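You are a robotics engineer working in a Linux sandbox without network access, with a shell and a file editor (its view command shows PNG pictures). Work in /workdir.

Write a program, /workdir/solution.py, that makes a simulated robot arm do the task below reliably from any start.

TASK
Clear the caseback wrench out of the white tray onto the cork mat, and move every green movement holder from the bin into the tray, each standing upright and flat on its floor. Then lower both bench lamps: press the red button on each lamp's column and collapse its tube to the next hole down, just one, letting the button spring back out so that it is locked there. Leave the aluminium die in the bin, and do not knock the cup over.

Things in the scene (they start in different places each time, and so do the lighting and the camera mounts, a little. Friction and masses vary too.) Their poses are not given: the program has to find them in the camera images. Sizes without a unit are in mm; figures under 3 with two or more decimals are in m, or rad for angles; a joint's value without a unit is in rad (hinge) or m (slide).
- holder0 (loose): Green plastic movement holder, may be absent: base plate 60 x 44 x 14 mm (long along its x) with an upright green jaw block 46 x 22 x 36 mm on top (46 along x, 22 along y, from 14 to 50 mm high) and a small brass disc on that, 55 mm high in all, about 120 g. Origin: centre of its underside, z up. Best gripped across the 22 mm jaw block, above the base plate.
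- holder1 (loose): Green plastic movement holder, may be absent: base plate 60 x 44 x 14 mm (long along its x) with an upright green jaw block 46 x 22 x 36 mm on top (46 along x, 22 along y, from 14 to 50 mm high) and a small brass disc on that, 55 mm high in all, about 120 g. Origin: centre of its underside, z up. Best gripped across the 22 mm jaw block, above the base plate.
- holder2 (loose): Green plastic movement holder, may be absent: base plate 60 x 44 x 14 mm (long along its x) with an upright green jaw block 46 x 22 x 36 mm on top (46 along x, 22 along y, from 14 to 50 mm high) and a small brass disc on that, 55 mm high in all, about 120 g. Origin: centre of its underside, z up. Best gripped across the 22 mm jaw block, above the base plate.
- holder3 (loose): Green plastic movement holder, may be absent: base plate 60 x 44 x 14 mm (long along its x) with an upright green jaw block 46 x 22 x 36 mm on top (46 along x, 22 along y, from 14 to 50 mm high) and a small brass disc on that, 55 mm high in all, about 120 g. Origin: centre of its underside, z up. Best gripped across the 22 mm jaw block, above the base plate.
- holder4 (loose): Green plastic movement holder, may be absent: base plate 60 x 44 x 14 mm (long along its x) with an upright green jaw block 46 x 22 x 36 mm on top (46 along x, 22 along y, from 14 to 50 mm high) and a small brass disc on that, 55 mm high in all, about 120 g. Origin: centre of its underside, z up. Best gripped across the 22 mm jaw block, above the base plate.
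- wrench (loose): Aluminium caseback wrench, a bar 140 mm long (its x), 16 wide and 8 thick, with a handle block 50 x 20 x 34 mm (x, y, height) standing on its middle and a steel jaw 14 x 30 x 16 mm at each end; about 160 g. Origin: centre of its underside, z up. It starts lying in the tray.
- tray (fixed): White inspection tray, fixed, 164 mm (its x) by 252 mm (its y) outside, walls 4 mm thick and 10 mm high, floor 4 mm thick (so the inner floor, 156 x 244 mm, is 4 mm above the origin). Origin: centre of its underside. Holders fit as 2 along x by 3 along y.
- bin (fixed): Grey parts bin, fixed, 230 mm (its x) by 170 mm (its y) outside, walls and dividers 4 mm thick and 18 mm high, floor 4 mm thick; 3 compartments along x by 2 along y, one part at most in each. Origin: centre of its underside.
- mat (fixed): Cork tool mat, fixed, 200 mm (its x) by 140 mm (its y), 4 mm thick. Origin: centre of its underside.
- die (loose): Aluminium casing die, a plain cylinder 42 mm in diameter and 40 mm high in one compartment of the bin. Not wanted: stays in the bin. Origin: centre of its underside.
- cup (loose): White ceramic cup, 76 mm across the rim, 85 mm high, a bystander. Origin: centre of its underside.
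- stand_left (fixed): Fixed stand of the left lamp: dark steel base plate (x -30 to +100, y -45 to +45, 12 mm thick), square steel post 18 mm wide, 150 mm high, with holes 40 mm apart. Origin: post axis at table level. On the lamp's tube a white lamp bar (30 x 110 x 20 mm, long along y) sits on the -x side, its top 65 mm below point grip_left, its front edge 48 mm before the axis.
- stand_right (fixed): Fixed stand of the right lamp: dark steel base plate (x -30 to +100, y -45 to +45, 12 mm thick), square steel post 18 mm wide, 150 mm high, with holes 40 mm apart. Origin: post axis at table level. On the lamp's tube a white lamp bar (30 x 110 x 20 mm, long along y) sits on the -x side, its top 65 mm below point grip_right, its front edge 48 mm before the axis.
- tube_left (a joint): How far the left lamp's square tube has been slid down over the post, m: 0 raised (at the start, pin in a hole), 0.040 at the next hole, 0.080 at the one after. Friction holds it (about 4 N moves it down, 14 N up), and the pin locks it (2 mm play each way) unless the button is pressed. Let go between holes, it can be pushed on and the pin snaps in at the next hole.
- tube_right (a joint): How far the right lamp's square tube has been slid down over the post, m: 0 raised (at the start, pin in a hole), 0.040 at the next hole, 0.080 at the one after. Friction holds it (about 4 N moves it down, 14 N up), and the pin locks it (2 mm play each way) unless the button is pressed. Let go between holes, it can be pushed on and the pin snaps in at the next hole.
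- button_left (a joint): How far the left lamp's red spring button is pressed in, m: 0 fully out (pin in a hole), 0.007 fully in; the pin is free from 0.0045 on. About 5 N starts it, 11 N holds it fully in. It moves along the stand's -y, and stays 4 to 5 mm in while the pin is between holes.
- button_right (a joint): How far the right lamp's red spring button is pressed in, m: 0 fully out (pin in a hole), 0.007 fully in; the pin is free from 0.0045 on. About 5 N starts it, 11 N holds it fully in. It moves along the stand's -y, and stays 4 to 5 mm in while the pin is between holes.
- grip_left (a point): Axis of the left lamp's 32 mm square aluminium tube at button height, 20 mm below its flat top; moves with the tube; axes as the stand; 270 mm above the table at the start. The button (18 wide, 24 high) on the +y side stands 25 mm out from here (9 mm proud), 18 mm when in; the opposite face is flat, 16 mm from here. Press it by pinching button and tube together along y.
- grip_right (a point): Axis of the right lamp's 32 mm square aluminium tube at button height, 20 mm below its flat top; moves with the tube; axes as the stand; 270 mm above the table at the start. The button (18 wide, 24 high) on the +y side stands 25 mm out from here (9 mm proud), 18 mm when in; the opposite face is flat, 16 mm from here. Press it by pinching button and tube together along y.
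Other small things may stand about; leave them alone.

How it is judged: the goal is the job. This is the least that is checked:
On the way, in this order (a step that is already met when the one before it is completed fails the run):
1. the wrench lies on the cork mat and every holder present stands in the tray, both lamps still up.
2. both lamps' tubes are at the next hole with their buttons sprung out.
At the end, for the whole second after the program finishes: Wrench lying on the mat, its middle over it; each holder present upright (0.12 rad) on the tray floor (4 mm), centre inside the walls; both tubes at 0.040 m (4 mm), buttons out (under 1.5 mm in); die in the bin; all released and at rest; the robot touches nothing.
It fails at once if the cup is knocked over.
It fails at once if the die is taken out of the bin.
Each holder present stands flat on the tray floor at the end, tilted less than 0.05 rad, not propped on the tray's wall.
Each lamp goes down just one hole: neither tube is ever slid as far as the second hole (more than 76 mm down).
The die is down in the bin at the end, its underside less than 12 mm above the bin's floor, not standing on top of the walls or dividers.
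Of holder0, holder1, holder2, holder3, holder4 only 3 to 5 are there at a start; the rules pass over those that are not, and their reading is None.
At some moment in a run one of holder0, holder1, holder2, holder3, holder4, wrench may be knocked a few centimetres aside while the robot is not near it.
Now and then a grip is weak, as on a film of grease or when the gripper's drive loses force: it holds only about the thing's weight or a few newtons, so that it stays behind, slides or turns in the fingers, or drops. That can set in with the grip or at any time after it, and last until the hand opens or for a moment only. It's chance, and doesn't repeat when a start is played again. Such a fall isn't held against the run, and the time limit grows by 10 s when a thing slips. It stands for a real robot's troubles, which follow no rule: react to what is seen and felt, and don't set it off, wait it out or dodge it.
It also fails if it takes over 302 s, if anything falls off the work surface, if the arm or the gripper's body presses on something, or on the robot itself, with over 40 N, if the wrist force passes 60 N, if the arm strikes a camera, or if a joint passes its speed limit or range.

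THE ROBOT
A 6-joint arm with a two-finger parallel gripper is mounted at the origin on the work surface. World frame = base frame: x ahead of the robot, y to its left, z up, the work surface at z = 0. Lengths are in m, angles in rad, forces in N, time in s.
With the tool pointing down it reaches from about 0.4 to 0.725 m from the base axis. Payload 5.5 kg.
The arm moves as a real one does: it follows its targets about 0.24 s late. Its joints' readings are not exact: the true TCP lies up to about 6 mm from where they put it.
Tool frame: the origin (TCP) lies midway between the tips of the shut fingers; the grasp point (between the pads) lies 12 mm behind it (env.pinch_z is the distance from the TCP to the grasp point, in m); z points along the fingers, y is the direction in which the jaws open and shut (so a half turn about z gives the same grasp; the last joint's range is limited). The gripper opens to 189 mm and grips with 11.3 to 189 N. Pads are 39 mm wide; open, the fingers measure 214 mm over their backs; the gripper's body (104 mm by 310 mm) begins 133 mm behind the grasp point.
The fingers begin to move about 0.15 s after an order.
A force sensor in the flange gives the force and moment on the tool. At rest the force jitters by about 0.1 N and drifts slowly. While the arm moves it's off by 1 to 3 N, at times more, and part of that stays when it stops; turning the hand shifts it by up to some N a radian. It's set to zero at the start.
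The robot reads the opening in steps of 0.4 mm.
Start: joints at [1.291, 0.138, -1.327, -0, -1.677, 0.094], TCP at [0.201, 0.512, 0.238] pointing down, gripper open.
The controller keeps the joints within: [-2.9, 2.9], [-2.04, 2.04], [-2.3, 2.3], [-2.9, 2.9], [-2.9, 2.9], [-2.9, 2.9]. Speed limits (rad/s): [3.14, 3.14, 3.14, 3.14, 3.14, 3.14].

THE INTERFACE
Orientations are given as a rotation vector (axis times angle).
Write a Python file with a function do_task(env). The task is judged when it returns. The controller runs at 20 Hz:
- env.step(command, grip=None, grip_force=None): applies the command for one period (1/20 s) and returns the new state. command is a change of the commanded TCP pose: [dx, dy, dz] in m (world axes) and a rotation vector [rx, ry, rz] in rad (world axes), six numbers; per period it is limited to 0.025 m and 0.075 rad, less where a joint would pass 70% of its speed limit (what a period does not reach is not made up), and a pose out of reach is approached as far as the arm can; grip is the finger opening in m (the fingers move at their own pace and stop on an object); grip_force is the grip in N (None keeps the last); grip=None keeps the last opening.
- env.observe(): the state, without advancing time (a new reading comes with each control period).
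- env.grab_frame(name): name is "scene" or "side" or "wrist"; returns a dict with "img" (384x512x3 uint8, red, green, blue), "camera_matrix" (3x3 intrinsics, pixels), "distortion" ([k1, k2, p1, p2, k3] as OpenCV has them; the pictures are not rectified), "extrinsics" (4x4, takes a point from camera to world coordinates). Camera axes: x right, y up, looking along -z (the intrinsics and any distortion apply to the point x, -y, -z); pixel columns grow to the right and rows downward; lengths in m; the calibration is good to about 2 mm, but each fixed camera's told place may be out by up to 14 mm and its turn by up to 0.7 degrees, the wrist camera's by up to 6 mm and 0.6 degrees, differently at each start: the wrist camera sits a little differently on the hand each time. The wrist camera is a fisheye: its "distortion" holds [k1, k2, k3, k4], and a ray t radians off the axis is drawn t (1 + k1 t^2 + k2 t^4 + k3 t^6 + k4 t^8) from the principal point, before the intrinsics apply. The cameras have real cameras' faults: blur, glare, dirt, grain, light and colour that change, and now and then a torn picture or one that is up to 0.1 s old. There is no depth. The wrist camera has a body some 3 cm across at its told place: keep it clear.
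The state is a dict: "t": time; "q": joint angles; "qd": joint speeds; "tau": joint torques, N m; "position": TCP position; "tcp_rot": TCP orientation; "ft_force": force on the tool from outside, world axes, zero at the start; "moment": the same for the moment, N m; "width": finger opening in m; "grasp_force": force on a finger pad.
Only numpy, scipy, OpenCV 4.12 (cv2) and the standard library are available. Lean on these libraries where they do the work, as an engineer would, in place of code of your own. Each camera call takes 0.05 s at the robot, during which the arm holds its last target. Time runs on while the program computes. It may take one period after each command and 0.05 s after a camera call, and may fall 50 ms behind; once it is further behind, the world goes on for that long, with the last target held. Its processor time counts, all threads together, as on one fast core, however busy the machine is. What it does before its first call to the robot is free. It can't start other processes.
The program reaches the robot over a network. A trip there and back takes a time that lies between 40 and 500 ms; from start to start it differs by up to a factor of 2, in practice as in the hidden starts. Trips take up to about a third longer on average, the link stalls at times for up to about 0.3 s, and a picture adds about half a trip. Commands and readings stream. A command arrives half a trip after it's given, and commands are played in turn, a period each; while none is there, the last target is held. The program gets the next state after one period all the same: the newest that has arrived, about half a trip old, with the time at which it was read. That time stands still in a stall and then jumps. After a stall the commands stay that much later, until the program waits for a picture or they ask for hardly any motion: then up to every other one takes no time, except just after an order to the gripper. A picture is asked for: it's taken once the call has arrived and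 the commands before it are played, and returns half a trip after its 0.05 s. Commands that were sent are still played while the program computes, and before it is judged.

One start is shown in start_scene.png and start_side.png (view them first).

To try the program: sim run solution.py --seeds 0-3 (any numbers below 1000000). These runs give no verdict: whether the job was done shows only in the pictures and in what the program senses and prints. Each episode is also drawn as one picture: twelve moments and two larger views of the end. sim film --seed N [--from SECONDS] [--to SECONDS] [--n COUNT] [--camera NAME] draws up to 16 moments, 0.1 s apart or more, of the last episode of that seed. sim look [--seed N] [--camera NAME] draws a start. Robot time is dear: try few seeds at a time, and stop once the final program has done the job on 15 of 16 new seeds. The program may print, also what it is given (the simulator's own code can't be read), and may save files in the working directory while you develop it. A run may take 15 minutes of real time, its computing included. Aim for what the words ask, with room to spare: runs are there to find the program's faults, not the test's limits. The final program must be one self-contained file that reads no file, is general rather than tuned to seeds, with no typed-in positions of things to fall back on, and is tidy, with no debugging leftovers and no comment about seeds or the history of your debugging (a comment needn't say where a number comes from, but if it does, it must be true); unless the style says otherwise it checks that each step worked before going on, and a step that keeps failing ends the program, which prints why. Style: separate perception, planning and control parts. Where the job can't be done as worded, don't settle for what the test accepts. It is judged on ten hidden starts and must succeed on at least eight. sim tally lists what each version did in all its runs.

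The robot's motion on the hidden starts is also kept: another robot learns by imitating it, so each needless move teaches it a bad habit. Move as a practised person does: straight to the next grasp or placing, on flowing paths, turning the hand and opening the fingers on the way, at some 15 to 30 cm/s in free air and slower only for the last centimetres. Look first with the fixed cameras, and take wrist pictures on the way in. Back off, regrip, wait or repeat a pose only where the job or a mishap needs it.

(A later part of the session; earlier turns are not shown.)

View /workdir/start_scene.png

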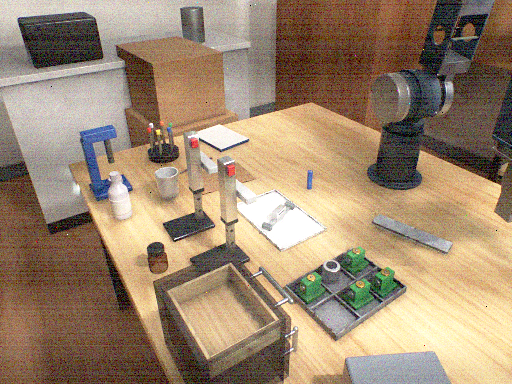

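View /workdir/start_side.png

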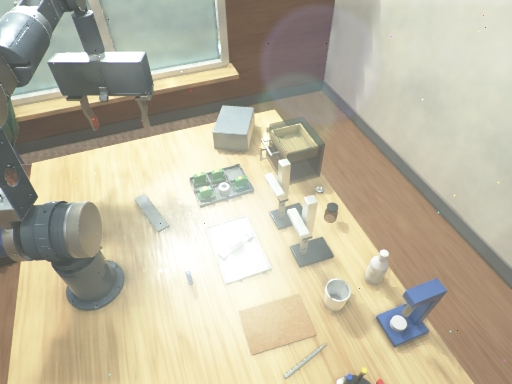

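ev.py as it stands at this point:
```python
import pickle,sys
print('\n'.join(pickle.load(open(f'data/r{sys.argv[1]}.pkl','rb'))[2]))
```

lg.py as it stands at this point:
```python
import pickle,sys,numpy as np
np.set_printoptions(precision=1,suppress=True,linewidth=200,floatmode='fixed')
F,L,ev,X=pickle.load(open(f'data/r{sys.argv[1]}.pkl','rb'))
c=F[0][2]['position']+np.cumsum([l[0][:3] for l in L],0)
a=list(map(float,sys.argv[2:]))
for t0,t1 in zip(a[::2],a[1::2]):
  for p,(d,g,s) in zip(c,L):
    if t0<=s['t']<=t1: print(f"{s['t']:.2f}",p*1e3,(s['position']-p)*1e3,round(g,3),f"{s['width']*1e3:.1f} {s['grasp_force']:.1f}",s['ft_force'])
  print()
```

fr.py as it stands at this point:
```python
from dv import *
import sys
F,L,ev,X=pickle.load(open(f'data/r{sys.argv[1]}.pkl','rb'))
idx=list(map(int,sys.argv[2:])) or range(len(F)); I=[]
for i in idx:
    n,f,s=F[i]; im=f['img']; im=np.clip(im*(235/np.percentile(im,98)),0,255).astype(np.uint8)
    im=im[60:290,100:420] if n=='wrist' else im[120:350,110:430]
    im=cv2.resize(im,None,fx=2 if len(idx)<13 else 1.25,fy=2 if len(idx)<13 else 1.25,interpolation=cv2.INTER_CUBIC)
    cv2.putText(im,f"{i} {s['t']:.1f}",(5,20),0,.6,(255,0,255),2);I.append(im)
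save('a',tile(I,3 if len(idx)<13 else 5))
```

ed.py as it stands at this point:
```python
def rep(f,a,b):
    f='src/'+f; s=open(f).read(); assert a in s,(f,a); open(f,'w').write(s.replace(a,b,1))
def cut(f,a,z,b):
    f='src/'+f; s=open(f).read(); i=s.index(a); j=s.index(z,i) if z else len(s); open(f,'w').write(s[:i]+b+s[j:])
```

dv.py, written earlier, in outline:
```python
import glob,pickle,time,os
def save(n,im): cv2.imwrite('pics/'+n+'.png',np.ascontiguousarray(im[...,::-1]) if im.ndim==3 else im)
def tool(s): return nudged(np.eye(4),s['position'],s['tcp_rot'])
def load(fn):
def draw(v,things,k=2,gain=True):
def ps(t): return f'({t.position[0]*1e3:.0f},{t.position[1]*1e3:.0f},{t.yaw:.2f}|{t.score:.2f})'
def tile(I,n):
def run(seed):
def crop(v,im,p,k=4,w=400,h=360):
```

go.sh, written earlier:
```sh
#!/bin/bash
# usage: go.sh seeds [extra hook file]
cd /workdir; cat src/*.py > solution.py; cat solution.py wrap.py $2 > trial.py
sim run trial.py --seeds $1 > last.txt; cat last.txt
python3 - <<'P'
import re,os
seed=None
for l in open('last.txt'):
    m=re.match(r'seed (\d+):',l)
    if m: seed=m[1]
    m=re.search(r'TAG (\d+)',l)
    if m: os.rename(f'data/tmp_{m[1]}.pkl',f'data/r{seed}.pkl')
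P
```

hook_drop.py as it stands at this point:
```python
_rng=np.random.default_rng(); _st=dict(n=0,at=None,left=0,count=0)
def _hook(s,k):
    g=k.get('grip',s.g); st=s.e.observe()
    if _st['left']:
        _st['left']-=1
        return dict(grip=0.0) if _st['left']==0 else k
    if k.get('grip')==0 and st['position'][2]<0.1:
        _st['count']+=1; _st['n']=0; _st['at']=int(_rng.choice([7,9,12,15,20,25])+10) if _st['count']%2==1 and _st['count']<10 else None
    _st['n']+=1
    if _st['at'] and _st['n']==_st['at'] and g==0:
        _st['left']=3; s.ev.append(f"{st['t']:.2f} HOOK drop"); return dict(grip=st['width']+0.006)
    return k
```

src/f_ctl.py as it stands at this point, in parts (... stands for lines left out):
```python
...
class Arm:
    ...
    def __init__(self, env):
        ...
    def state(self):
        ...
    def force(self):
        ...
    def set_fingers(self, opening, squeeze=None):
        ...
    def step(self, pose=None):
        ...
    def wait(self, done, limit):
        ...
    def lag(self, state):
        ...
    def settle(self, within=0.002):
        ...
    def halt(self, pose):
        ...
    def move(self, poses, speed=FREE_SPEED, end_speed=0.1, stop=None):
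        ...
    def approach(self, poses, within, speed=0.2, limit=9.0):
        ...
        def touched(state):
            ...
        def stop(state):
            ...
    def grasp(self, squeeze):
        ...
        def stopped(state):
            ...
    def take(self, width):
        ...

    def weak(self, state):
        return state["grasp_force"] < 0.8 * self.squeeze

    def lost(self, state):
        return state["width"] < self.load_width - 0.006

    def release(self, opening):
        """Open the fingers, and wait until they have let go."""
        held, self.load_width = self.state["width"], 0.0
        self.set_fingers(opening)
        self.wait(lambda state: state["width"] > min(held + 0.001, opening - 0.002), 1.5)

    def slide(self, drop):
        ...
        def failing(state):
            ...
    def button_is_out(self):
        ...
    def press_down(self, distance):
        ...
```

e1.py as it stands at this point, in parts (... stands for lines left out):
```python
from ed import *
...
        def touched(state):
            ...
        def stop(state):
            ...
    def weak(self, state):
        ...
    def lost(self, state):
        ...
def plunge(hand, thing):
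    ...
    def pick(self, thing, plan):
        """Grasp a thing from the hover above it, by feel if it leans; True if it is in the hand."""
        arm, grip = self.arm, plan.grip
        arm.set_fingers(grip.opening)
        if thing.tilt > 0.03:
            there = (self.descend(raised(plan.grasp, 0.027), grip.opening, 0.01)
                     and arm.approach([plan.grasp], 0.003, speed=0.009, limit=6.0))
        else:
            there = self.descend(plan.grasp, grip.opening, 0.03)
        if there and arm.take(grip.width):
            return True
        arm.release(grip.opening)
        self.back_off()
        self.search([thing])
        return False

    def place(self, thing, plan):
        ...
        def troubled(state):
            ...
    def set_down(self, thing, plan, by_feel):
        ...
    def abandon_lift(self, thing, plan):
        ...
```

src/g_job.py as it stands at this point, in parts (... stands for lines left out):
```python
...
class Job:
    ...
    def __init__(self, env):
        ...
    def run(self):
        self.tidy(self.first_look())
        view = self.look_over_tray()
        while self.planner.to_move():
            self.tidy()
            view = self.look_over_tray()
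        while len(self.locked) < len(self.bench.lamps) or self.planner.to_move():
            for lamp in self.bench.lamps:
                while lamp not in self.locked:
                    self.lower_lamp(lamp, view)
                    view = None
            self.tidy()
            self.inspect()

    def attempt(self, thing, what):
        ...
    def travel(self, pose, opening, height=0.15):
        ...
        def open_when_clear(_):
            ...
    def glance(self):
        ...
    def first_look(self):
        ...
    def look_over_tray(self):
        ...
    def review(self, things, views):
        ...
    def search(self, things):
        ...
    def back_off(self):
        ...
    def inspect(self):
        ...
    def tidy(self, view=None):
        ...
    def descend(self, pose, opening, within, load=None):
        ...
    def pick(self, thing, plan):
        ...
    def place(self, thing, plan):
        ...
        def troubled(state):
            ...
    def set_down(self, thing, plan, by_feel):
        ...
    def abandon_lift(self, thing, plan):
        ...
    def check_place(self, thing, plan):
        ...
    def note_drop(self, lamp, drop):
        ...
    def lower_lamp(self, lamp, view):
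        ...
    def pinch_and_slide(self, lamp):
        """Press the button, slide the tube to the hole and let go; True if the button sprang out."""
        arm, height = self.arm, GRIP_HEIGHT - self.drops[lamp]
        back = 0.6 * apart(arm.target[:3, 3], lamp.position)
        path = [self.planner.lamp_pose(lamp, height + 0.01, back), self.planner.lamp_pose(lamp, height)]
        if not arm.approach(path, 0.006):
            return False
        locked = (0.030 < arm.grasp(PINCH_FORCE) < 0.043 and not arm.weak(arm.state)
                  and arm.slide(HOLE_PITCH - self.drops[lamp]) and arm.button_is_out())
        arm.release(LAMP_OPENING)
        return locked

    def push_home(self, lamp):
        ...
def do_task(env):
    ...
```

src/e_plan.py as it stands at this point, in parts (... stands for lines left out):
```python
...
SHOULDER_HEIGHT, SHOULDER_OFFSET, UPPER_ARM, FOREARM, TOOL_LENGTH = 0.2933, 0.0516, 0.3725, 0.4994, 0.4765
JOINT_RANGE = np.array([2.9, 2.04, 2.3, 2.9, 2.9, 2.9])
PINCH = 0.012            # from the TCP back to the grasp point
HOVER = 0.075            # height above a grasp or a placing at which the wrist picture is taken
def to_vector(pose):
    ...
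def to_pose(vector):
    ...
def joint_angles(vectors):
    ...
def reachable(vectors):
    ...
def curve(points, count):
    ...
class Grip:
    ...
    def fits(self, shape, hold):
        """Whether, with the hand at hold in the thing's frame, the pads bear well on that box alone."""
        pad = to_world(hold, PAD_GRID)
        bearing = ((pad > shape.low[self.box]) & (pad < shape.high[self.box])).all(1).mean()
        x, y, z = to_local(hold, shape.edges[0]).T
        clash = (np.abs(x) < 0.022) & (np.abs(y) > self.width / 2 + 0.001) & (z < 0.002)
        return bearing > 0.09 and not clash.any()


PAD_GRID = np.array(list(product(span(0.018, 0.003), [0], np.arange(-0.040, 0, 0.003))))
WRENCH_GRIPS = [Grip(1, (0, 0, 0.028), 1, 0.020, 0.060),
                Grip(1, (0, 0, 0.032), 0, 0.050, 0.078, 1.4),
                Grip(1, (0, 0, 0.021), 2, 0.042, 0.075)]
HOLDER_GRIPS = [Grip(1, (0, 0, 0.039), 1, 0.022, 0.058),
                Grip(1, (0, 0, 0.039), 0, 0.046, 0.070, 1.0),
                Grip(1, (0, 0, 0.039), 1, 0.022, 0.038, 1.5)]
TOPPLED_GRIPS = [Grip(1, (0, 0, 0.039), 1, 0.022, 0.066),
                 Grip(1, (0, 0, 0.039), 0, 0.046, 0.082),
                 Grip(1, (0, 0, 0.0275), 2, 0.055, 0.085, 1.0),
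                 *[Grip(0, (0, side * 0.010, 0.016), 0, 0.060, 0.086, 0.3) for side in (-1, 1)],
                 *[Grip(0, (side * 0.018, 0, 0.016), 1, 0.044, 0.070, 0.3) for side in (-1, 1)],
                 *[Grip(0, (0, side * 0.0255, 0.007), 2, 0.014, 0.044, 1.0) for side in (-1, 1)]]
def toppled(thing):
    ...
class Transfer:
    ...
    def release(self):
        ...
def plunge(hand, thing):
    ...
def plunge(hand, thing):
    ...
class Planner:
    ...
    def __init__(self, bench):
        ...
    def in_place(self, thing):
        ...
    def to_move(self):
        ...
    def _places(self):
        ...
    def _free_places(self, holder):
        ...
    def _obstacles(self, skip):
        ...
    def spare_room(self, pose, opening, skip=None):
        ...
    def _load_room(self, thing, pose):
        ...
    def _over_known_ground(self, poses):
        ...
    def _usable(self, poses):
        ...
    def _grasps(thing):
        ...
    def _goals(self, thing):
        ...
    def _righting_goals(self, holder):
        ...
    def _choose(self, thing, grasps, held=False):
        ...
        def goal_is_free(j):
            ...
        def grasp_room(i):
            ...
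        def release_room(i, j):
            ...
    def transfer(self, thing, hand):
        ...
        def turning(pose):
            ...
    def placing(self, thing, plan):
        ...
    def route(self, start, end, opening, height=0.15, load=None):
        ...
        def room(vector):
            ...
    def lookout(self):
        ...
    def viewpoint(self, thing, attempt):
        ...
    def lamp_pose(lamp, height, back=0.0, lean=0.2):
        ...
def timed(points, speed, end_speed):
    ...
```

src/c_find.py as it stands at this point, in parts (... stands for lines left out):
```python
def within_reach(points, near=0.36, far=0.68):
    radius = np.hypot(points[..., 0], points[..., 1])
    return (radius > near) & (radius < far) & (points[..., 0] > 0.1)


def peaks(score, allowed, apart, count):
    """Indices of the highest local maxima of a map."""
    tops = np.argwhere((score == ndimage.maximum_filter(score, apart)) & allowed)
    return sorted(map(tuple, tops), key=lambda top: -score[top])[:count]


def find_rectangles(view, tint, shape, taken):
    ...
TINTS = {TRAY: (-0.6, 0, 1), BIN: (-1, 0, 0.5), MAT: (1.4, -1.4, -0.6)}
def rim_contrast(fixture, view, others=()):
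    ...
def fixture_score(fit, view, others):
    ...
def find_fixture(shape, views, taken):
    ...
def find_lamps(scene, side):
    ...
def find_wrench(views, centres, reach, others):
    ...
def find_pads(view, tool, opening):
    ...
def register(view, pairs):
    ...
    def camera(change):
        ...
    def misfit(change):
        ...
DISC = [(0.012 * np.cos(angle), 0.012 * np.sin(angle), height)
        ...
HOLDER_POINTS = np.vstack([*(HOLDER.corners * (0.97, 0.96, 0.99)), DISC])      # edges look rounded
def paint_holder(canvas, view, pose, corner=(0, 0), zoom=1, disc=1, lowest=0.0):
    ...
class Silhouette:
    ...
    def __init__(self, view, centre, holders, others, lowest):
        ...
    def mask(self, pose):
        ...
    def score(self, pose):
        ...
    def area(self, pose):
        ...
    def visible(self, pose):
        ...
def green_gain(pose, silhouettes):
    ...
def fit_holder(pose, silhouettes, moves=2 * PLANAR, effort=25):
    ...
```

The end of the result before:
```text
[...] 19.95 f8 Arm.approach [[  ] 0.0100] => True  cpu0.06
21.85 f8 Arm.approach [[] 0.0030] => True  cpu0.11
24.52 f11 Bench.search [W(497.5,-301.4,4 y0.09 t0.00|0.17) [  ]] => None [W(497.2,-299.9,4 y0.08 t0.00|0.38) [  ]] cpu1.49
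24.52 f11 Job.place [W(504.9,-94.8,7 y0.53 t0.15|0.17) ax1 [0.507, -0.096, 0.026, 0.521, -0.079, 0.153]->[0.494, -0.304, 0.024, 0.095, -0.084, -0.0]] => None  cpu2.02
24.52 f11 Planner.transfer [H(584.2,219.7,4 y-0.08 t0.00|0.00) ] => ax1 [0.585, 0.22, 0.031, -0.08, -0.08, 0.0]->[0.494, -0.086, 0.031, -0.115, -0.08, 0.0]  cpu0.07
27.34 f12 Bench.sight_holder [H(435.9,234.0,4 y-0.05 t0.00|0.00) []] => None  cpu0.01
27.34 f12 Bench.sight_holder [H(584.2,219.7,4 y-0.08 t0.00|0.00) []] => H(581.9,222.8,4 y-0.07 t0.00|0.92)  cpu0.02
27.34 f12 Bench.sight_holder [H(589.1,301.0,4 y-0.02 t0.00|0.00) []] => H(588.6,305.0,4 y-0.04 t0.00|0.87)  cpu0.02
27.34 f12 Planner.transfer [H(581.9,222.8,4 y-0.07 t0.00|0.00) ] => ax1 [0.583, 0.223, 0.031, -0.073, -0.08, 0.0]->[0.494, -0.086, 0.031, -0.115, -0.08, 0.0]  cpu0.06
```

```bash
cd /workdir && sed -i 's/_rng.choice(\[7,9,12,15,20,25\])+10/_rng.choice([10,11,13,15,22,26])/' hook_drop.py && ./go.sh 16,17 hook_drop.py; for s in 16 17; do python3 ev.py $s | grep -E "HOOK|search|halt|grasp" | cut -c1-160; done
```

```text
seed 16: ran (68.14 s, 7.91 s of it while the program computed)
  peaks (forces smoothed over 0.04 s; joint_speed as a share of its limit): {'wrist_N': 11.57, 'joint_speed': 0.27}
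  printed:
    Stopped: finding a safe way to move a holder has failed 9 times
    TAG 10748540 holders 3 picks 6 searches 9 halts 0
seed 17: stopped at 12.00 s: the force at the wrist passed 60 N (12.0 s, 1.52 s of it while the program computed)
  peaks (forces smoothed over 0.04 s; joint_speed as a share of its limit): {'wrist_N': 65.88, 'joint_speed': 0.22}
  printed:
    TAG 10651341 holders 3 picks 1 searches 1 halts 0
seed 16 drawn, picture: /workdir/pics/film_54_16.png
seed 17 drawn, picture: /workdir/pics/film_54_17.png
2 run
7.62 f3 Arm.grasp [15.0000] => 0.0199  cpu0.02
8.27 HOOK drop
11.62 f6 Bench.search [W(490.7,-170.2,131 y0.29 t0.00|0.18) [  ]] => None [W(495.1,-121.5,4 y0.37 t0.00|0.11) [  ]] cpu1.85
14.78 f7 Arm.grasp [15.0000] => 0.0199  cpu0.02
23.04 f9 Arm.grasp [15.0000] => 0.0218  cpu0.05
23.55 HOOK drop
25.87 f12 Bench.search [H(577.9,158.3,103 y0.06 t0.01|0.00) [  ]] => None [H(585.4,185.9,59 y3.13 t2.83|0.75) [  ]] cpu1.02
30.38 f14 Arm.grasp [15.0000] => 0.0218  cpu0.05
42.02 f16 Arm.grasp [15.0000] => 0.0328  cpu0.04
44.62 f19 Bench.search [H(584.3,192.5,59 y-3.09 t2.83|0.75) [  ]] => None [H(593.5,159.2,29 y0.20 t1.87|0.86) [  ]] cpu1.10
47.83 f20 Arm.grasp [15.0000] => 0.0218  cpu0.03
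54.67 f24 Bench.search [H(592.2,159.5,29 y0.19 t1.87|0.86) [  ]] => None [H(593.5,159.8,29 y0.19 t1.84|0.86) [  ]] cpu1.28
57.04 f27 Bench.search [H(593.5,159.8,29 y0.19 t1.84|0.86) [  ]] => None [H(593.5,159.2,27 y0.19 t1.83|0.84) [  ]] cpu0.97
59.44 f30 Bench.search [H(593.5,159.2,27 y0.19 t1.83|0.84) [  ]] => None [H(593.5,159.9,29 y0.19 t1.86|0.86) [  ]] cpu1.12
61.91 f33 Bench.search [H(593.5,159.9,29 y0.19 t1.86|0.86) [  ]] => None [H(594.0,159.2,28 y0.17 t1.84|0.84) [  ]] cpu1.07
64.37 f36 Bench.search [H(594.0,159.2,28 y0.17 t1.84|0.84) [  ]] => None [H(593.8,159.8,29 y0.18 t1.86|0.86) [  ]] cpu0.99
66.67 f39 Bench.search [H(593.8,159.8,29 y0.18 t1.86|0.86) [  ]] => None [H(593.7,159.1,28 y0.19 t1.84|0.84) [  ]] cpu0.99
7.17 f3 Arm.grasp [15.0000] => 0.0199  cpu0.02
7.78 HOOK drop
9.74 f6 Bench.search [W(498.8,-57.3,34 y0.54 t0.01|0.19) [  ]] => None [W(500.6,-52.8,4 y0.57 t0.00|0.16) [  ]] cpu0.65
```

```bash
cd /workdir && python3 ev.py 17 | cut -c1-200; python3 lg.py 17 7.1 12.1 | awk 'NR%2==0 || NR>60'; python3 ev.py 16 | grep -v sight_h | cut -c1-200 | awk '$1>44 && $1<56'; python3 ev.py 16 | tail -1; python3 fr.py 17 6 7
```

View /workdir/pics/film_54_17.png

```text
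start [L(678.2,74.8,0 y-0.25 t0.00|0.45) L(686.6,-152.6,0 y-0.16 t0.00|0.58) B(492.3,278.9,0 y0.04 t0.00|0.45) T(507.2,-51.3,0 y-0.03 t0.00|0.50) M(514.4,-326.7,0 y0.04 t0.00|0.22) D(563.6,319.0,4 y0.
1.64 f2 Planner.transfer [W(505.2,-54.7,4 y0.53 t0.00|0.19) ] => ax1 [0.506, -0.054, 0.02, 0.526, -0.08, 0.0]->[0.515, -0.327, 0.02, 0.04, -0.08, 0.0]  cpu0.05
1.64 f2 Planner.route [  0.0600 0.2100] => [  ]  cpu0.01
5.13 f3 Bench.anchor [] => True  cpu0.34
5.13 f3 Planner.transfer [W(507.2,-56.3,4 y0.53 t0.00|0.19) ] => ax1 [0.508, -0.056, 0.02, 0.526, -0.08, 0.0]->[0.519, -0.329, 0.02, 0.04, -0.08, -0.0]  cpu0.04
5.13 f3 Bench.sight_wrench [[]] => W(501.3,-54.4,4 y0.54 t0.00|0.36)  cpu0.01
5.17 f3 Planner.transfer [W(501.3,-54.4,4 y0.54 t0.00|0.19) ] => ax1 [0.502, -0.054, 0.02, 0.542, -0.08, 0.0]->[0.519, -0.329, 0.02, 0.04, -0.08, 0.0]  cpu0.04
5.17 f3 Planner.route [  0.0600 0.1580 None] => [  ]  cpu0.01
6.53 f3 Arm.approach [[  ] 0.0300] => True  cpu0.05
7.17 f3 Arm.grasp [15.0000] => 0.0199  cpu0.02
7.17 f3 Job.pick [W(501.3,-54.4,4 y0.54 t0.00|0.19) ax1 [0.502, -0.054, 0.02, 0.542, -0.08, 0.0]->[0.519, -0.329, 0.02, 0.04, -0.08, 0.0]] => True  cpu0.08
7.17 f3 Planner.route [  0.0200] => [  ]  cpu0.02
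7.78 HOOK drop
9.74 f6 Bench.search [W(498.8,-57.3,34 y0.54 t0.01|0.19) [  ]] => None [W(500.6,-52.8,4 y0.57 t0.00|0.16) [  ]] cpu0.65
9.74 f6 Job.place [W(501.3,-54.4,4 y0.54 t0.00|0.19) ax1 [0.502, -0.054, 0.02, 0.542, -0.08, 0.0]->[0.519, -0.329, 0.02, 0.04, -0.08, 0.0]] => None  cpu0.73
9.74 f6 Planner.transfer [W(500.6,-52.8,4 y0.57 t0.00|0.16) ] => ax1 [0.501, -0.052, 0.02, 0.565, -0.08, 0.0]->[0.519, -0.329, 0.02, 0.04, -0.08, 0.0]  cpu0.04
9.74 f6 Planner.route [  0.0600 0.1500] => [  ]  cpu0.01
11.14 f7 Bench.sight_wrench [[]] => None  cpu0.00
11.14 f7 Planner.transfer [W(500.6,-52.8,4 y0.57 t0.00|0.16) ] => ax1 [0.501, -0.052, 0.02, 0.565, -0.08, 0.0]->[0.519, -0.329, 0.02, 0.04, -0.08, 0.0]  cpu0.04
11.14 f7 Planner.route [  0.0600 0.0830 None] => [  ]  cpu0.01
end [L(678.9,77.8,0 y-0.24 t0.00|0.45) L(688.0,-154.1,0 y-0.16 t0.00|0.58) B(491.2,279.8,0 y0.04 t0.00|0.45) T(512.1,-54.4,0 y-0.03 t0.00|0.50) M(518.5,-329.1,0 y0.04 t0.00|0.22) W(500.6,-52.8,4 y0.57
7.17 [502.2 -53.9  20.0] [0.3 0.1 1.0] 0.0 19.9 15.0 [0.2 0.1 6.1]
7.27 [502.2 -53.9  23.5] [ 0.3  0.1 -2.5] 0.0 19.9 15.0 [0.2 0.1 6.0]
7.37 [502.2 -54.3  33.4] [  0.4   0.5 -12.5] 0.0 19.9 15.0 [0.2 1.5 1.6]
7.47 [502.3 -56.0  49.9] [  0.2   2.2 -29.4] 0.0 19.9 15.0 [ 1.9 -1.3  1.4]
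7.58 [502.6 -61.1  72.7] [ -0.2   7.3 -52.1] 0.0 19.9 15.0 [ 2.2 -1.1  1.5]
7.67 [503.3 -72.2  97.5] [ -1.9  18.4 -77.0] 0.0 19.9 15.0 [ 4.0 -0.8 -1.6]
7.78 [504.4 -89.4 118.5] [ -7.6  35.7 -93.0] 0.0 19.9 15.0 [-0.0  0.6 -4.4]
7.88 [ 505.8 -111.8  134.0] [ -7.2  56.6 -93.6] 0.026 19.5 14.2 [ 2.2  1.3 -3.0]
7.98 [ 506.6 -124.3  139.5] [ -6.2  64.9 -79.7] 0.0 2.7 0.0 [ 0.9  1.4 -0.7]
8.07 [ 506.6 -124.3  139.5] [ -5.0  57.4 -60.2] 0.0 0.4 0.0 [1.3 2.3 0.2]
8.18 [ 506.6 -124.3  139.5] [ -3.6  42.8 -38.0] 0.0 2.7 0.0 [ 1.9  1.1 -0.2]
8.27 [ 506.6 -124.3  139.5] [ -1.8  28.3 -22.2] 0.0 19.1 0.0 [ 1.6 -1.2  3.4]
8.38 [ 506.6 -124.3  139.5] [-0.5 13.2 -8.7] 0.0 13.3 0.0 [ 1.7 -2.2  1.4]
8.47 [ 506.6 -124.3  139.5] [-0.3  7.5 -4.3] 0.0 2.3 0.0 [ 0.6 -0.6  0.7]
9.83 [ 506.5 -123.3  142.6] [ 0.2 -0.8 -2.7] 0.0 0.4 0.0 [ 1.1 -0.0  0.0]
9.93 [ 505.9 -115.0  147.5] [ 0.8 -9.2 -7.6] 0.0 0.4 0.0 [1.2 0.3 0.1]
10.04 [504.8 -98.7 149.7] [  1.8 -25.4  -9.8] 0.0 0.4 0.0 [ 0.6  0.8 -1.2]
10.12 [503.2 -76.5 148.2] [  3.1 -47.5  -7.4] 0.0 0.4 0.0 [ 1.4  0.0 -0.0]
10.23 [502.0 -60.0 134.2] [  3.3 -60.1   8.4] 0.0 0.4 0.0 [ 1.3 -2.5 -0.2]
10.34 [501.5 -53.8 115.6] [  4.5 -55.7  31.5] 0.0 0.4 0.0 [ 0.1 -2.1  0.5]
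10.44 [501.4 -52.5 102.5] [  6.7 -42.1  48.7] 0.0 0.4 0.0 [ 2.5 -1.0  3.2]
10.54 [501.4 -52.3  96.0] [  4.2 -25.9  49.6] 0.0 0.4 0.0 [0.6 0.8 3.5]
10.64 [501.4 -52.3  95.0] [  3.2 -13.8  37.4] 0.0 0.4 0.0 [1.2 1.2 1.0]
10.73 [501.4 -52.3  95.0] [ 1.9 -7.2 24.6] 0.0 0.4 0.0 [ 0.6  1.0 -0.3]
10.80 [501.4 -52.3  95.0] [ 1.5 -4.5 17.3] 0.0 0.4 0.0 [ 0.3  1.1 -0.9]
11.23 [501.4 -52.3  91.6] [ 0.3 -0.9  4.9] 0.0 0.4 0.0 [ 1.0 -0.2  0.5]
11.32 [501.4 -52.3  81.4] [ 0.2 -0.8 14.7] 0.0 0.4 0.0 [ 1.5 -0.1  0.7]
11.43 [501.4 -52.3  64.3] [ 0.2 -0.8 31.3] 0.0 0.4 0.0 [ 1.1 -0.3  0.5]
11.54 [501.4 -52.3  46.3] [ 0.3 -0.8 46.6] 0.0 0.4 0.0 [1.3 0.1 2.0]
11.64 [501.4 -52.3  34.5] [ 0.4 -0.3 51.4] 0.0 0.4 0.0 [ 0.2 -0.8  2.1]
11.67 [501.4 -52.3  30.4] [ 0.4 -0.3 53.0] 0.0 0.4 0.0 [-0.1 -0.7  1.9]
11.74 [501.4 -52.3  27.3] [ 0.5 -0.1 46.9] 0.0 0.4 0.0 [ 0.9 -0.6  1.7]
11.78 [501.4 -52.3  24.8] [ 0.5 -0.1 43.4] 0.0 0.4 0.0 [1.5 0.1 1.2]
11.83 [501.4 -52.3  22.9] [ 0.4 -0.1 37.9] 0.0 0.4 0.0 [ 1.6 -0.4  0.2]
11.89 [501.4 -52.3  21.4] [ 0.3  0.0 31.3] 0.0 0.4 0.0 [ 2.0  0.1 -0.3]

44.62 f19 Bench.search [H(584.3,192.5,59 y-3.09 t2.83|0.75) [  ]] => None [H(593.5,159.2,29 y0.20 t1.87|0.86) [  ]] cpu1.10
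44.62 f19 Job.pick [H(584.3,192.5,59 y-3.09 t2.83|0.75) ax1 [0.569, 0.187, 0.038, 0.187, -0.441, -0.212]->[0.359, -0.037, 0.04, 1.491, 0.593, -0.0]] => False  cpu1.61
44.62 f19 Planner.transfer [H(593.5,159.2,29 y0.20 t1.87|0.86) ] => None  cpu0.12
44.62 f19 Planner.transfer [H(443.2,209.9,4 y0.14 t0.00|0.00) ] => ax1 [0.443, 0.21, 0.031, 0.139, 0.0, 0.0]->[0.499, -0.034, 0.031, -0.036, 0.0, 0.0]  cpu0.10
44.62 f19 Planner.route [  0.0580 0.1500] => [  ]  cpu0.01
46.38 f20 Planner.transfer [H(442.8,211.2,4 y0.14 t0.00|0.00) ] => ax1 [0.443, 0.211, 0.031, 0.14, 0.0, 0.0]->[0.499, -0.034, 0.031, -0.036, 0.0, 0.0]  cpu0.10
46.38 f20 Planner.route [  0.0580 0.0940 None] => [  ]  cpu0.02
47.27 f20 Arm.approach [[  ] 0.0300] => True  cpu0.07
47.83 f20 Arm.grasp [15.0000] => 0.0218  cpu0.03
47.83 f20 Job.pick [H(442.8,211.2,4 y0.14 t0.00|0.00) ax1 [0.443, 0.211, 0.031, 0.14, 0.0, 0.0]->[0.499, -0.034, 0.031, -0.036, 0.0, 0.0]] => True  cpu0.11
47.83 f20 Planner.route [  0.0220] => [  ]  cpu0.01
50.00 f21 Bench.refine [T(499.5,-34.0,0 y-0.04 t0.00|0.56)  0.0060] => True [T(499.5,-36.8,0 y-0.03 t0.00|0.56)  0.0060] cpu0.05
50.00 f21 Planner.placing [H(500.1,-31.4,84 y-0.03 t0.00|0.00) ax1 [0.443, 0.211, 0.031, 0.14, 0.0, 0.0]->[0.499, -0.034, 0.031, -0.036, 0.0, 0.0]] => ax1 [0.499, -0.034, 0.031, -0.036, 0.0, 0.0]->[0.
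50.00 f21 Planner.route [  0.0220 0.0940 H(499.5,-34.0,79 y-0.04 t0.00|0.00)] => [  ]  cpu0.01
51.05 f21 Arm.approach [[  ] 0.0080] => True  cpu0.08
51.39 f21 Job.place [H(442.8,211.2,4 y0.14 t0.00|0.00) ax1 [0.443, 0.211, 0.031, 0.14, 0.0, 0.0]->[0.499, -0.034, 0.031, -0.036, 0.0, 0.0]] => None  cpu0.36
51.39 f21 Planner.transfer [H(592.2,159.5,29 y0.19 t1.87|0.86) ] => None  cpu0.11
51.45 f21 Planner.route [  0.0438 0.1500] => [  ]  cpu0.02
54.67 f24 Bench.search [H(592.2,159.5,29 y0.19 t1.87|0.86) [  ]] => None [H(593.5,159.8,29 y0.19 t1.84|0.86) [  ]] cpu1.28
54.75 f24 Planner.transfer [H(593.5,159.8,29 y0.19 t1.84|0.86) ] => None  cpu0.12
54.75 f24 Planner.route [  0.0800 0.1500] => [  ]  cpu0.01
end [L(681.9,59.4,0 y0.25 t0.00|0.44) L(689.2,-183.3,0 y-0.10 t0.00|0.58) B(513.4,261.0,0 y0.11 t0.00|0.53) T(499.5,-36.8,0 y-0.03 t0.00|0.56) M(479.8,-306.5,0 y0.05 t0.00|0.40) W(479.8,-306.5,4 y0.05 t0.00|0.11) H(499.5,-36.8,4 y-0.03 t0.00|0.00) H(495.4,-109.6,4 y-0.04 t0.00|0.00) H(593.7,159.1,28 y0.19 t1.84|0.84)]
```

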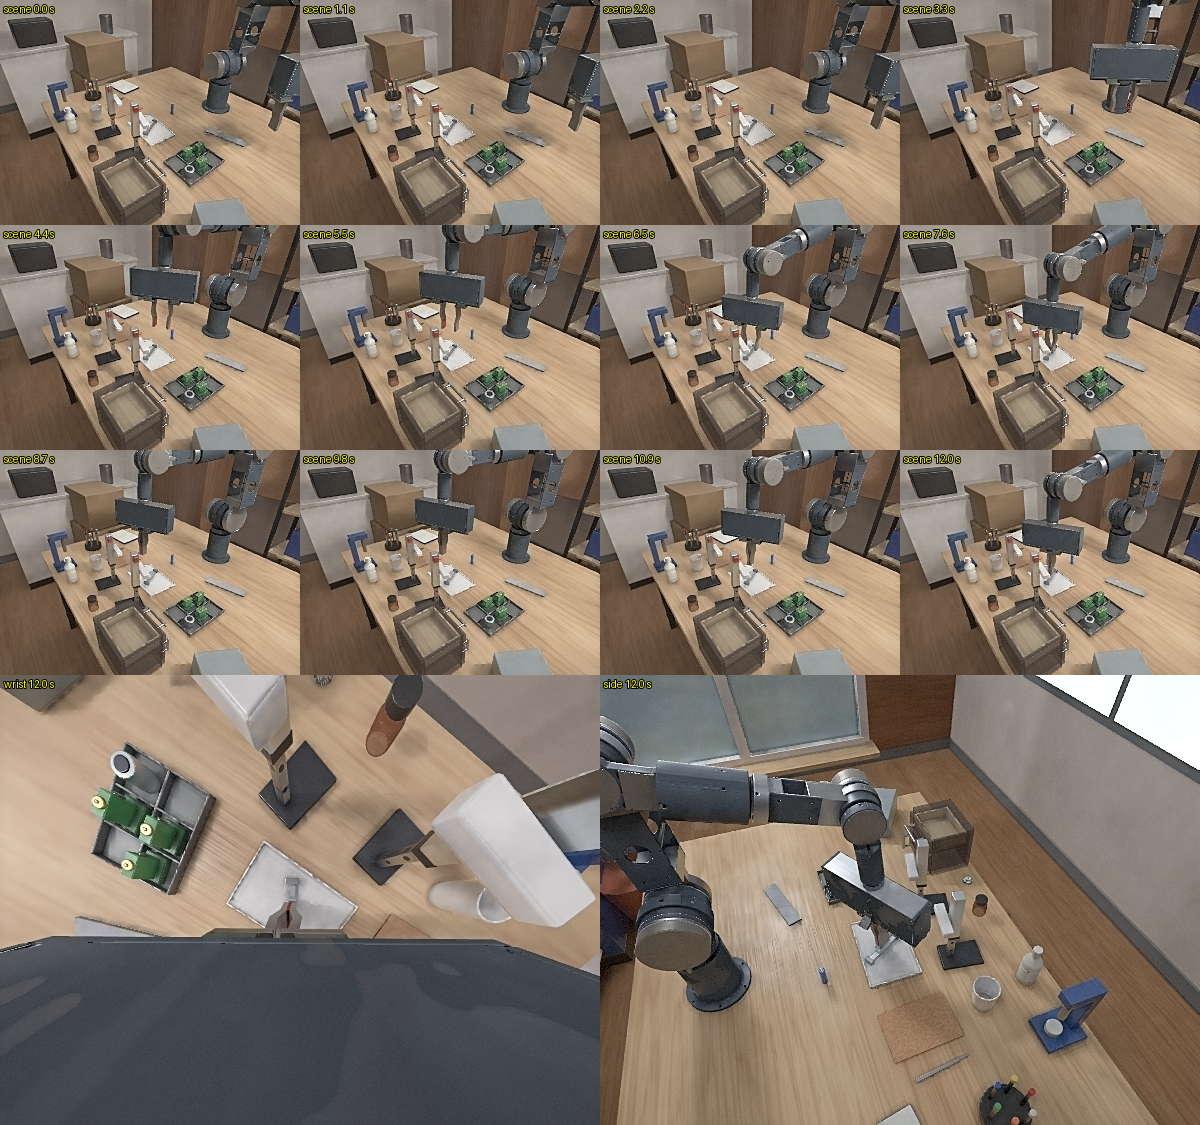

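```bash
cd /workdir && cat > e1.py <<'E'
from ed import *
rep('f_ctl.py','''    def release(self''','''    def spread(self, opening):
        """Make sure that the fingers are open this wide."""
        def wide(state):
            return state["width"] > opening - 0.006

        self.set_fingers(opening)
        if not wide(self.state) and not self.wait(wide, 3.0):
            raise JobFailed("the fingers do not open")

    def release(self''')
rep('g_job.py','''        arm.set_fingers(grip.opening)
        if thing.tilt''','''        arm.spread(grip.opening)
        if thing.tilt''')
rep('g_job.py','''        if not arm.approach(path, 0.006):''','''        arm.spread(LAMP_OPENING)
        if not arm.approach(path, 0.006):''')
s=open('hook_drop.py').read().replace("    if _st['left']:\n","    if k.get('grip'): _st['left']=0\n    if _st['left']:\n"); open('hook_drop.py','w').write(s)
E
grep -q "def spread" src/f_ctl.py || python3 e1.py; cat > t14.py <<'E'
from dv import *
V,T,ev=run(16); V0=load('data/r16.pkl')
b=Bench(V0[1],V0[2]); b.anchor(V[3]); b.holders=[t for t in T if t.shape is HOLDER]; b.wrench.pose=T[5].pose
P=Planner(b); h=b.holders[-1]
for g,pose,hold,c in P._grasps(h):
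    f,bu=Thing(hand_shape(g.opening),pose),Thing(HAND_BULK,pose)
    r=P.spare_room(pose,g.opening,h)
    if r>-0.012: print(g.box,g.axis,g.opening,to_vector(pose),round(r,4),P._usable(pose[None]),'fing',[round(f.distance(o.points).min(),3) for o in (b.lamps[0],b.bin,b.tray)],'bulk',round(bu.distance(b.lamps[0].points).min(),3))
save('a',tile([crop(V[i],draw(V[i],[h],3),h.middle,3,500,400) for i in (22,23,24,25)],2))
E
python3 t14.py
```

View /workdir/pics/a.png

```text
1 2 0.085 [ 0.6021  0.137   0.0136  0.2105 -0.3     0.    ] -0.0106 [ True] fing [np.float64(0.014), np.float64(-0.006), np.float64(0.007)] bulk 0.022
1 2 0.085 [ 0.6021  0.137   0.0176  0.1272 -0.2885  0.2856] -0.0111 [False] fing [np.float64(0.012), np.float64(0.009), np.float64(0.004)] bulk 0.011
1 2 0.085 [ 0.6021  0.137   0.0176  0.2105 -0.3     0.    ] -0.009 [ True] fing [np.float64(0.016), np.float64(-0.004), np.float64(0.009)] bulk 0.021
1 2 0.085 [ 0.6021  0.137   0.0216  0.1272 -0.2885  0.2856] -0.0116 [False] fing [np.float64(0.012), np.float64(0.012), np.float64(0.006)] bulk 0.01
1 2 0.085 [ 0.6021  0.137   0.0216  0.2105 -0.3     0.    ] -0.0052 [ True] fing [np.float64(0.019), np.float64(-0.0), np.float64(0.01)] bulk 0.02
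1 2 0.085 [ 0.6038  0.1372  0.0143  0.2105 -0.45   -0.    ] -0.0104 [ True] fing [np.float64(0.015), np.float64(-0.005), np.float64(0.008)] bulk 0.043
1 2 0.085 [ 0.6038  0.1372  0.0183  0.2105 -0.45   -0.    ] -0.0104 [ True] fing [np.float64(0.018), np.float64(-0.005), np.float64(0.01)] bulk 0.042
1 2 0.085 [ 0.6038  0.1372  0.0223  0.0808 -0.4321  0.302 ] -0.0087 [ True] fing [np.float64(0.012), np.float64(0.01), np.float64(0.006)] bulk 0.042
1 2 0.085 [ 0.6038  0.1372  0.0223  0.2105 -0.45   -0.    ] -0.0072 [ True] fing [np.float64(0.022), np.float64(-0.002), np.float64(0.012)] bulk 0.04
1 2 0.085 [ 0.6053  0.1373  0.0152  0.2105 -0.6    -0.    ] -0.0102 [False] fing [np.float64(0.018), np.float64(-0.005), np.float64(0.008)] bulk 0.064
1 2 0.085 [ 0.6053  0.1373  0.0192  0.2105 -0.6    -0.    ] -0.0102 [False] fing [np.float64(0.021), np.float64(-0.005), np.float64(0.011)] bulk 0.062
1 2 0.085 [ 0.6053  0.1373  0.0232  0.2105 -0.6    -0.    ] -0.0093 [False] fing [np.float64(0.024), np.float64(-0.004), np.float64(0.013)] bulk 0.061
1 2 0.085 [ 0.6068  0.1373  0.0162  0.2105 -0.75    0.    ] -0.0099 [False] fing [np.float64(0.02), np.float64(-0.005), np.float64(0.008)] bulk 0.084
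1 2 0.085 [ 0.6068  0.1373  0.0202  0.2105 -0.75    0.    ] -0.0099 [False] fing [np.float64(0.023), np.float64(-0.005), np.float64(0.011)] bulk 0.083
1 2 0.085 [ 0.6068  0.1373  0.0242  0.2105 -0.75    0.    ] -0.0084 [False] fing [np.float64(0.026), np.float64(-0.003), np.float64(0.013)] bulk 0.081
0 0 0.086 [ 0.5993  0.1404  0.0123  1.6984  0.5975 -0.1041] -0.0114 [False] fing [np.float64(0.038), np.float64(0.014), np.float64(0.025)] bulk 0.069
0 0 0.086 [ 0.5991  0.1419  0.0114  1.7156  0.4482 -0.0955] -0.0098 [False] fing [np.float64(0.036), np.float64(0.016), np.float64(0.024)] bulk 0.047
0 0 0.086 [ 0.5989  0.1436  0.0068  1.7306  0.2989 -0.09  ] -0.0117 [False] fing [np.float64(0.035), np.float64(0.015), np.float64(0.024)] bulk 0.028
0 0 0.086 [ 0.5989  0.1436  0.0108  1.7306  0.2989 -0.09  ] -0.0077 [False] fing [np.float64(0.036), np.float64(0.017), np.float64(0.024)] bulk 0.026
0 0 0.086 [ 0.5984  0.1461  0.0063 -1.3914 -0.0797  0.0863] -0.008 [False] fing [np.float64(0.023), np.float64(0.016), np.float64(0.026)] bulk 0.021
0 0 0.086 [ 0.5984  0.1461  0.0103 -1.3914 -0.0797  0.0863] -0.004 [False] fing [np.float64(0.022), np.float64(0.016), np.float64(0.026)] bulk 0.02
0 0 0.086 [ 0.5986  0.1453  0.0064 -1.3975 -0.1494  0.087 ] -0.0093 [False] fing [np.float64(0.034), np.float64(0.016), np.float64(0.026)] bulk 0.032
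0 0 0.086 [ 0.5986  0.1453  0.0104 -1.3975 -0.1494  0.087 ] -0.0053 [False] fing [np.float64(0.033), np.float64(0.017), np.float64(0.025)] bulk 0.031
0 0 0.086 [ 0.5989  0.1436  0.0068 -1.411  -0.2989  0.09  ] -0.0117 [False] fing [np.float64(0.035), np.float64(0.015), np.float64(0.024)] bulk 0.054
0 0 0.086 [ 0.5989  0.1436  0.0108 -1.411  -0.2989  0.09  ] -0.0077 [False] fing [np.float64(0.036), np.float64(0.017), np.float64(0.024)] bulk 0.052
0 0 0.086 [ 0.5991  0.1419  0.0114 -1.426  -0.4482  0.0955] -0.0098 [False] fing [np.float64(0.036), np.float64(0.016), np.float64(0.024)] bulk 0.073
0 0 0.086 [ 0.5993  0.1404  0.0123 -1.4432 -0.5975  0.1041] -0.0114 [False] fing [np.float64(0.038), np.float64(0.014), np.float64(0.025)] bulk 0.094
0 0 0.086 [ 0.599   0.1321  0.026   1.6493  0.8954 -0.1379] -0.002 [False] fing [np.float64(0.045), np.float64(0.017), np.float64(0.031)] bulk 0.106
0 0 0.086 [ 0.599   0.1321  0.03    1.6493  0.8954 -0.1379] 0.002 [False] fing [np.float64(0.047), np.float64(0.02), np.float64(0.033)] bulk 0.106
0 0 0.086 [ 0.599   0.1321  0.034   1.6493  0.8954 -0.1379] 0.006 [False] fing [np.float64(0.049), np.float64(0.024), np.float64(0.036)] bulk 0.106
0 0 0.086 [ 0.5989  0.1333  0.0246  1.6772  0.7466 -0.1173] -0.0014 [False] fing [np.float64(0.042), np.float64(0.022), np.float64(0.029)] bulk 0.085
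0 0 0.086 [ 0.5989  0.1333  0.0286  1.6772  0.7466 -0.1173] 0.0026 [False] fing [np.float64(0.045), np.float64(0.025), np.float64(0.032)] bulk 0.085
0 0 0.086 [ 0.5989  0.1333  0.0326  1.6772  0.7466 -0.1173] 0.0066 [False] fing [np.float64(0.048), np.float64(0.028), np.float64(0.035)] bulk 0.085
0 0 0.086 [ 0.5987  0.1347  0.0235  1.6984  0.5975 -0.1041] -0.0002 [False] fing [np.float64(0.039), np.float64(0.025), np.float64(0.026)] bulk 0.063
0 0 0.086 [ 0.5987  0.1347  0.0275  1.6984  0.5975 -0.1041] 0.0038 [False] fing [np.float64(0.042), np.float64(0.027), np.float64(0.029)] bulk 0.063
0 0 0.086 [ 0.5987  0.1347  0.0315  1.6984  0.5975 -0.1041] 0.0078 [False] fing [np.float64(0.045), np.float64(0.029), np.float64(0.033)] bulk 0.063
0 0 0.086 [ 0.5985  0.1363  0.0226  1.7156  0.4482 -0.0955] 0.0014 [False] fing [np.float64(0.037), np.float64(0.025), np.float64(0.024)] bulk 0.041
0 0 0.086 [ 0.5985  0.1363  0.0266  1.7156  0.4482 -0.0955] 0.0054 [False] fing [np.float64(0.04), np.float64(0.027), np.float64(0.027)] bulk 0.041
0 0 0.086 [ 0.5985  0.1363  0.0306  1.7156  0.4482 -0.0955] 0.008 [False] fing [np.float64(0.043), np.float64(0.029), np.float64(0.03)] bulk 0.041
0 0 0.086 [ 0.5983  0.1379  0.022   1.7306  0.2989 -0.09  ] -0.0034 [False] fing [np.float64(0.036), np.float64(0.025), np.float64(0.022)] bulk 0.019
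0 0 0.086 [ 0.5983  0.1379  0.026   1.7306  0.2989 -0.09  ] -0.0035 [False] fing [np.float64(0.038), np.float64(0.026), np.float64(0.025)] bulk 0.018
0 0 0.086 [ 0.5983  0.1379  0.03    1.7306  0.2989 -0.09  ] -0.0034 [False] fing [np.float64(0.041), np.float64(0.027), np.float64(0.028)] bulk 0.019
0 0 0.086 [ 0.5978  0.1405  0.0215 -1.3914 -0.0797  0.0863] -0.008 [False] fing [np.float64(0.016), np.float64(0.023), np.float64(0.022)] bulk 0.014
0 0 0.086 [ 0.5978  0.1405  0.0255 -1.3914 -0.0797  0.0863] -0.0083 [False] fing [np.float64(0.016), np.float64(0.024), np.float64(0.023)] bulk 0.014
0 0 0.086 [ 0.5978  0.1405  0.0295 -1.3914 -0.0797  0.0863] -0.0086 [False] fing [np.float64(0.015), np.float64(0.026), np.float64(0.026)] bulk 0.013
0 0 0.086 [ 0.598   0.1397  0.0216 -1.3975 -0.1494  0.087 ] 0.0019 [False] fing [np.float64(0.026), np.float64(0.023), np.float64(0.022)] bulk 0.024
0 0 0.086 [ 0.598   0.1397  0.0256 -1.3975 -0.1494  0.087 ] 0.0013 [False] fing [np.float64(0.025), np.float64(0.024), np.float64(0.024)] bulk 0.023
0 0 0.086 [ 0.598   0.1397  0.0296 -1.3975 -0.1494  0.087 ] 0.0008 [False] fing [np.float64(0.025), np.float64(0.026), np.float64(0.026)] bulk 0.023
0 0 0.086 [ 0.5983  0.1379  0.022  -1.411  -0.2989  0.09  ] 0.0035 [False] fing [np.float64(0.036), np.float64(0.025), np.float64(0.022)] bulk 0.044
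0 0 0.086 [ 0.5983  0.1379  0.026  -1.411  -0.2989  0.09  ] 0.0075 [False] fing [np.float64(0.038), np.float64(0.026), np.float64(0.025)] bulk 0.044
0 0 0.086 [ 0.5983  0.1379  0.03   -1.411  -0.2989  0.09  ] 0.008 [False] fing [np.float64(0.041), np.float64(0.027), np.float64(0.028)] bulk 0.043
0 0 0.086 [ 0.5985  0.1363  0.0226 -1.426  -0.4482  0.0955] 0.0014 [False] fing [np.float64(0.037), np.float64(0.025), np.float64(0.024)] bulk 0.065
0 0 0.086 [ 0.5985  0.1363  0.0266 -1.426  -0.4482  0.0955] 0.0054 [False] fing [np.float64(0.04), np.float64(0.027), np.float64(0.027)] bulk 0.064
0 0 0.086 [ 0.5985  0.1363  0.0306 -1.426  -0.4482  0.0955] 0.008 [False] fing [np.float64(0.043), np.float64(0.029), np.float64(0.03)] bulk 0.064
0 0 0.086 [ 0.5987  0.1347  0.0235 -1.4432 -0.5975  0.1041] -0.0002 [False] fing [np.float64(0.039), np.float64(0.025), np.float64(0.026)] bulk 0.086
0 0 0.086 [ 0.5987  0.1347  0.0275 -1.4432 -0.5975  0.1041] 0.0038 [False] fing [np.float64(0.042), np.float64(0.027), np.float64(0.029)] bulk 0.085
0 0 0.086 [ 0.5987  0.1347  0.0315 -1.4432 -0.5975  0.1041] 0.0078 [False] fing [np.float64(0.045), np.float64(0.029), np.float64(0.033)] bulk 0.085
0 0 0.086 [ 0.5989  0.1333  0.0246 -1.4643 -0.7466  0.1173] -0.0014 [False] fing [np.float64(0.042), np.float64(0.022), np.float64(0.029)] bulk 0.106
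0 0 0.086 [ 0.5989  0.1333  0.0286 -1.4643 -0.7466  0.1173] 0.0026 [False] fing [np.float64(0.045), np.float64(0.025), np.float64(0.032)] bulk 0.105
0 0 0.086 [ 0.5989  0.1333  0.0326 -1.4643 -0.7466  0.1173] 0.0066 [False] fing [np.float64(0.048), np.float64(0.028), np.float64(0.035)] bulk 0.105
0 0 0.086 [ 0.599   0.1321  0.026  -1.4923 -0.8954  0.1379] -0.002 [False] fing [np.float64(0.045), np.float64(0.017), np.float64(0.031)] bulk 0.126
0 0 0.086 [ 0.599   0.1321  0.03   -1.4923 -0.8954  0.1379] 0.002 [False] fing [np.float64(0.047), np.float64(0.02), np.float64(0.033)] bulk 0.125
0 0 0.086 [ 0.599   0.1321  0.034  -1.4923 -0.8954  0.1379] 0.006 [False] fing [np.float64(0.049), np.float64(0.024), np.float64(0.036)] bulk 0.124
```

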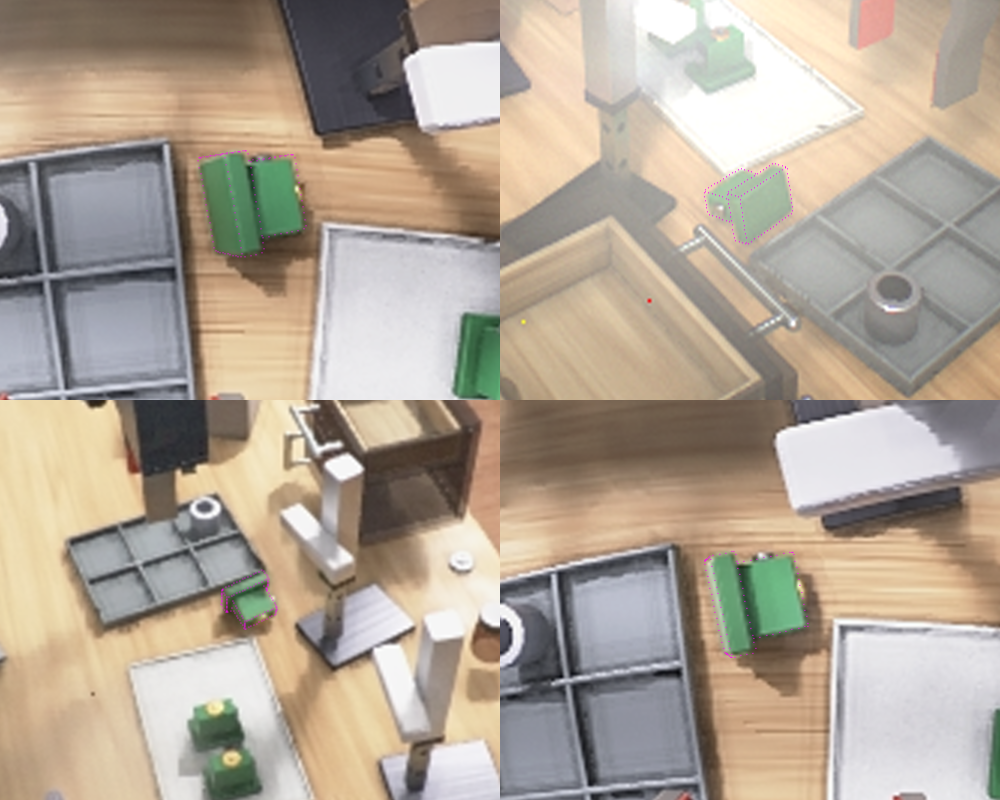

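```bash
cd /workdir && cat > e1.py <<'E'
from ed import *
rep('e_plan.py','''                 Grip(1, (0, 0, 0.0275), 2, 0.055, 0.085, 1.0),
''','''                 Grip(1, (0, 0, 0.0275), 2, 0.055, 0.085, 1.0),
                 Grip(1, (0, 0, 0.0275), 2, 0.055, 0.072, 2.0),
''')
rep('g_job.py','''        self.tidy(self.first_look())
        view = self.look_over_tray()
        while self.planner.to_move():
            self.tidy()
            view = self.look_over_tray()
''','''        """The lamps are left alone until a look confirms that everything else is in place."""
        self.tidy(self.first_look())
        view = self.look_over_tray()
        while self.planner.to_move():
            self.tidy()
            view = self.look_over_tray()
''')
rep('c_find.py','def peaks(score, allowed, apart, count)','def peaks(score, allowed, window, count)')
rep('c_find.py','maximum_filter(score, apart)','maximum_filter(score, window)')
E
python3 e1.py; cat >> t14.py <<'E'
p=P.transfer(h,V[25].hand.pose); print('PLAN',p and (p.grip,to_vector(p.grasp),to_vector(p.release)))
E
python3 t14.py | tail -1; ./go.sh 200-203
```

```text
PLAN None
seed 200: ran (54.1 s, 1.69 s of it while the program computed)
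  peaks (forces smoothed over 0.04 s; joint_speed as a share of its limit): {'wrist_N': 28.14, 'joint_speed': 0.35}
  printed:
    DONE
    TAG 10508139 holders 3 picks 4 searches 0 halts 0
seed 201: ran (79.92 s, 2.52 s of it while the program computed)
  peaks (forces smoothed over 0.04 s; joint_speed as a share of its limit): {'wrist_N': 26.8, 'joint_speed': 0.26}
  printed:
    DONE
    TAG 10834636 holders 5 picks 7 searches 2 halts 2
seed 202: ran (65.31 s, 2.67 s of it while the program computed)
  peaks (forces smoothed over 0.04 s; joint_speed as a share of its limit): {'wrist_N': 24.21, 'joint_speed': 0.23}
  printed:
    DONE
    TAG 10447543 holders 4 picks 5 searches 1 halts 0
seed 203: ran (5.3 s, 2.49 s of it while the program computed)
  peaks (forces smoothed over 0.04 s; joint_speed as a share of its limit): {'wrist_N': 0.07, 'joint_speed': 0.0}
  printed:
    Stopped: the fixed cameras do not show two lamps
    TAG 10671407 holders 5 picks 0 searches 0 halts 0
seed 200 drawn, picture: /workdir/pics/film_58_200.png
seed 201 drawn, picture: /workdir/pics/film_58_201.png
seed 202 drawn, picture: /workdir/pics/film_58_202.png
4 run
```

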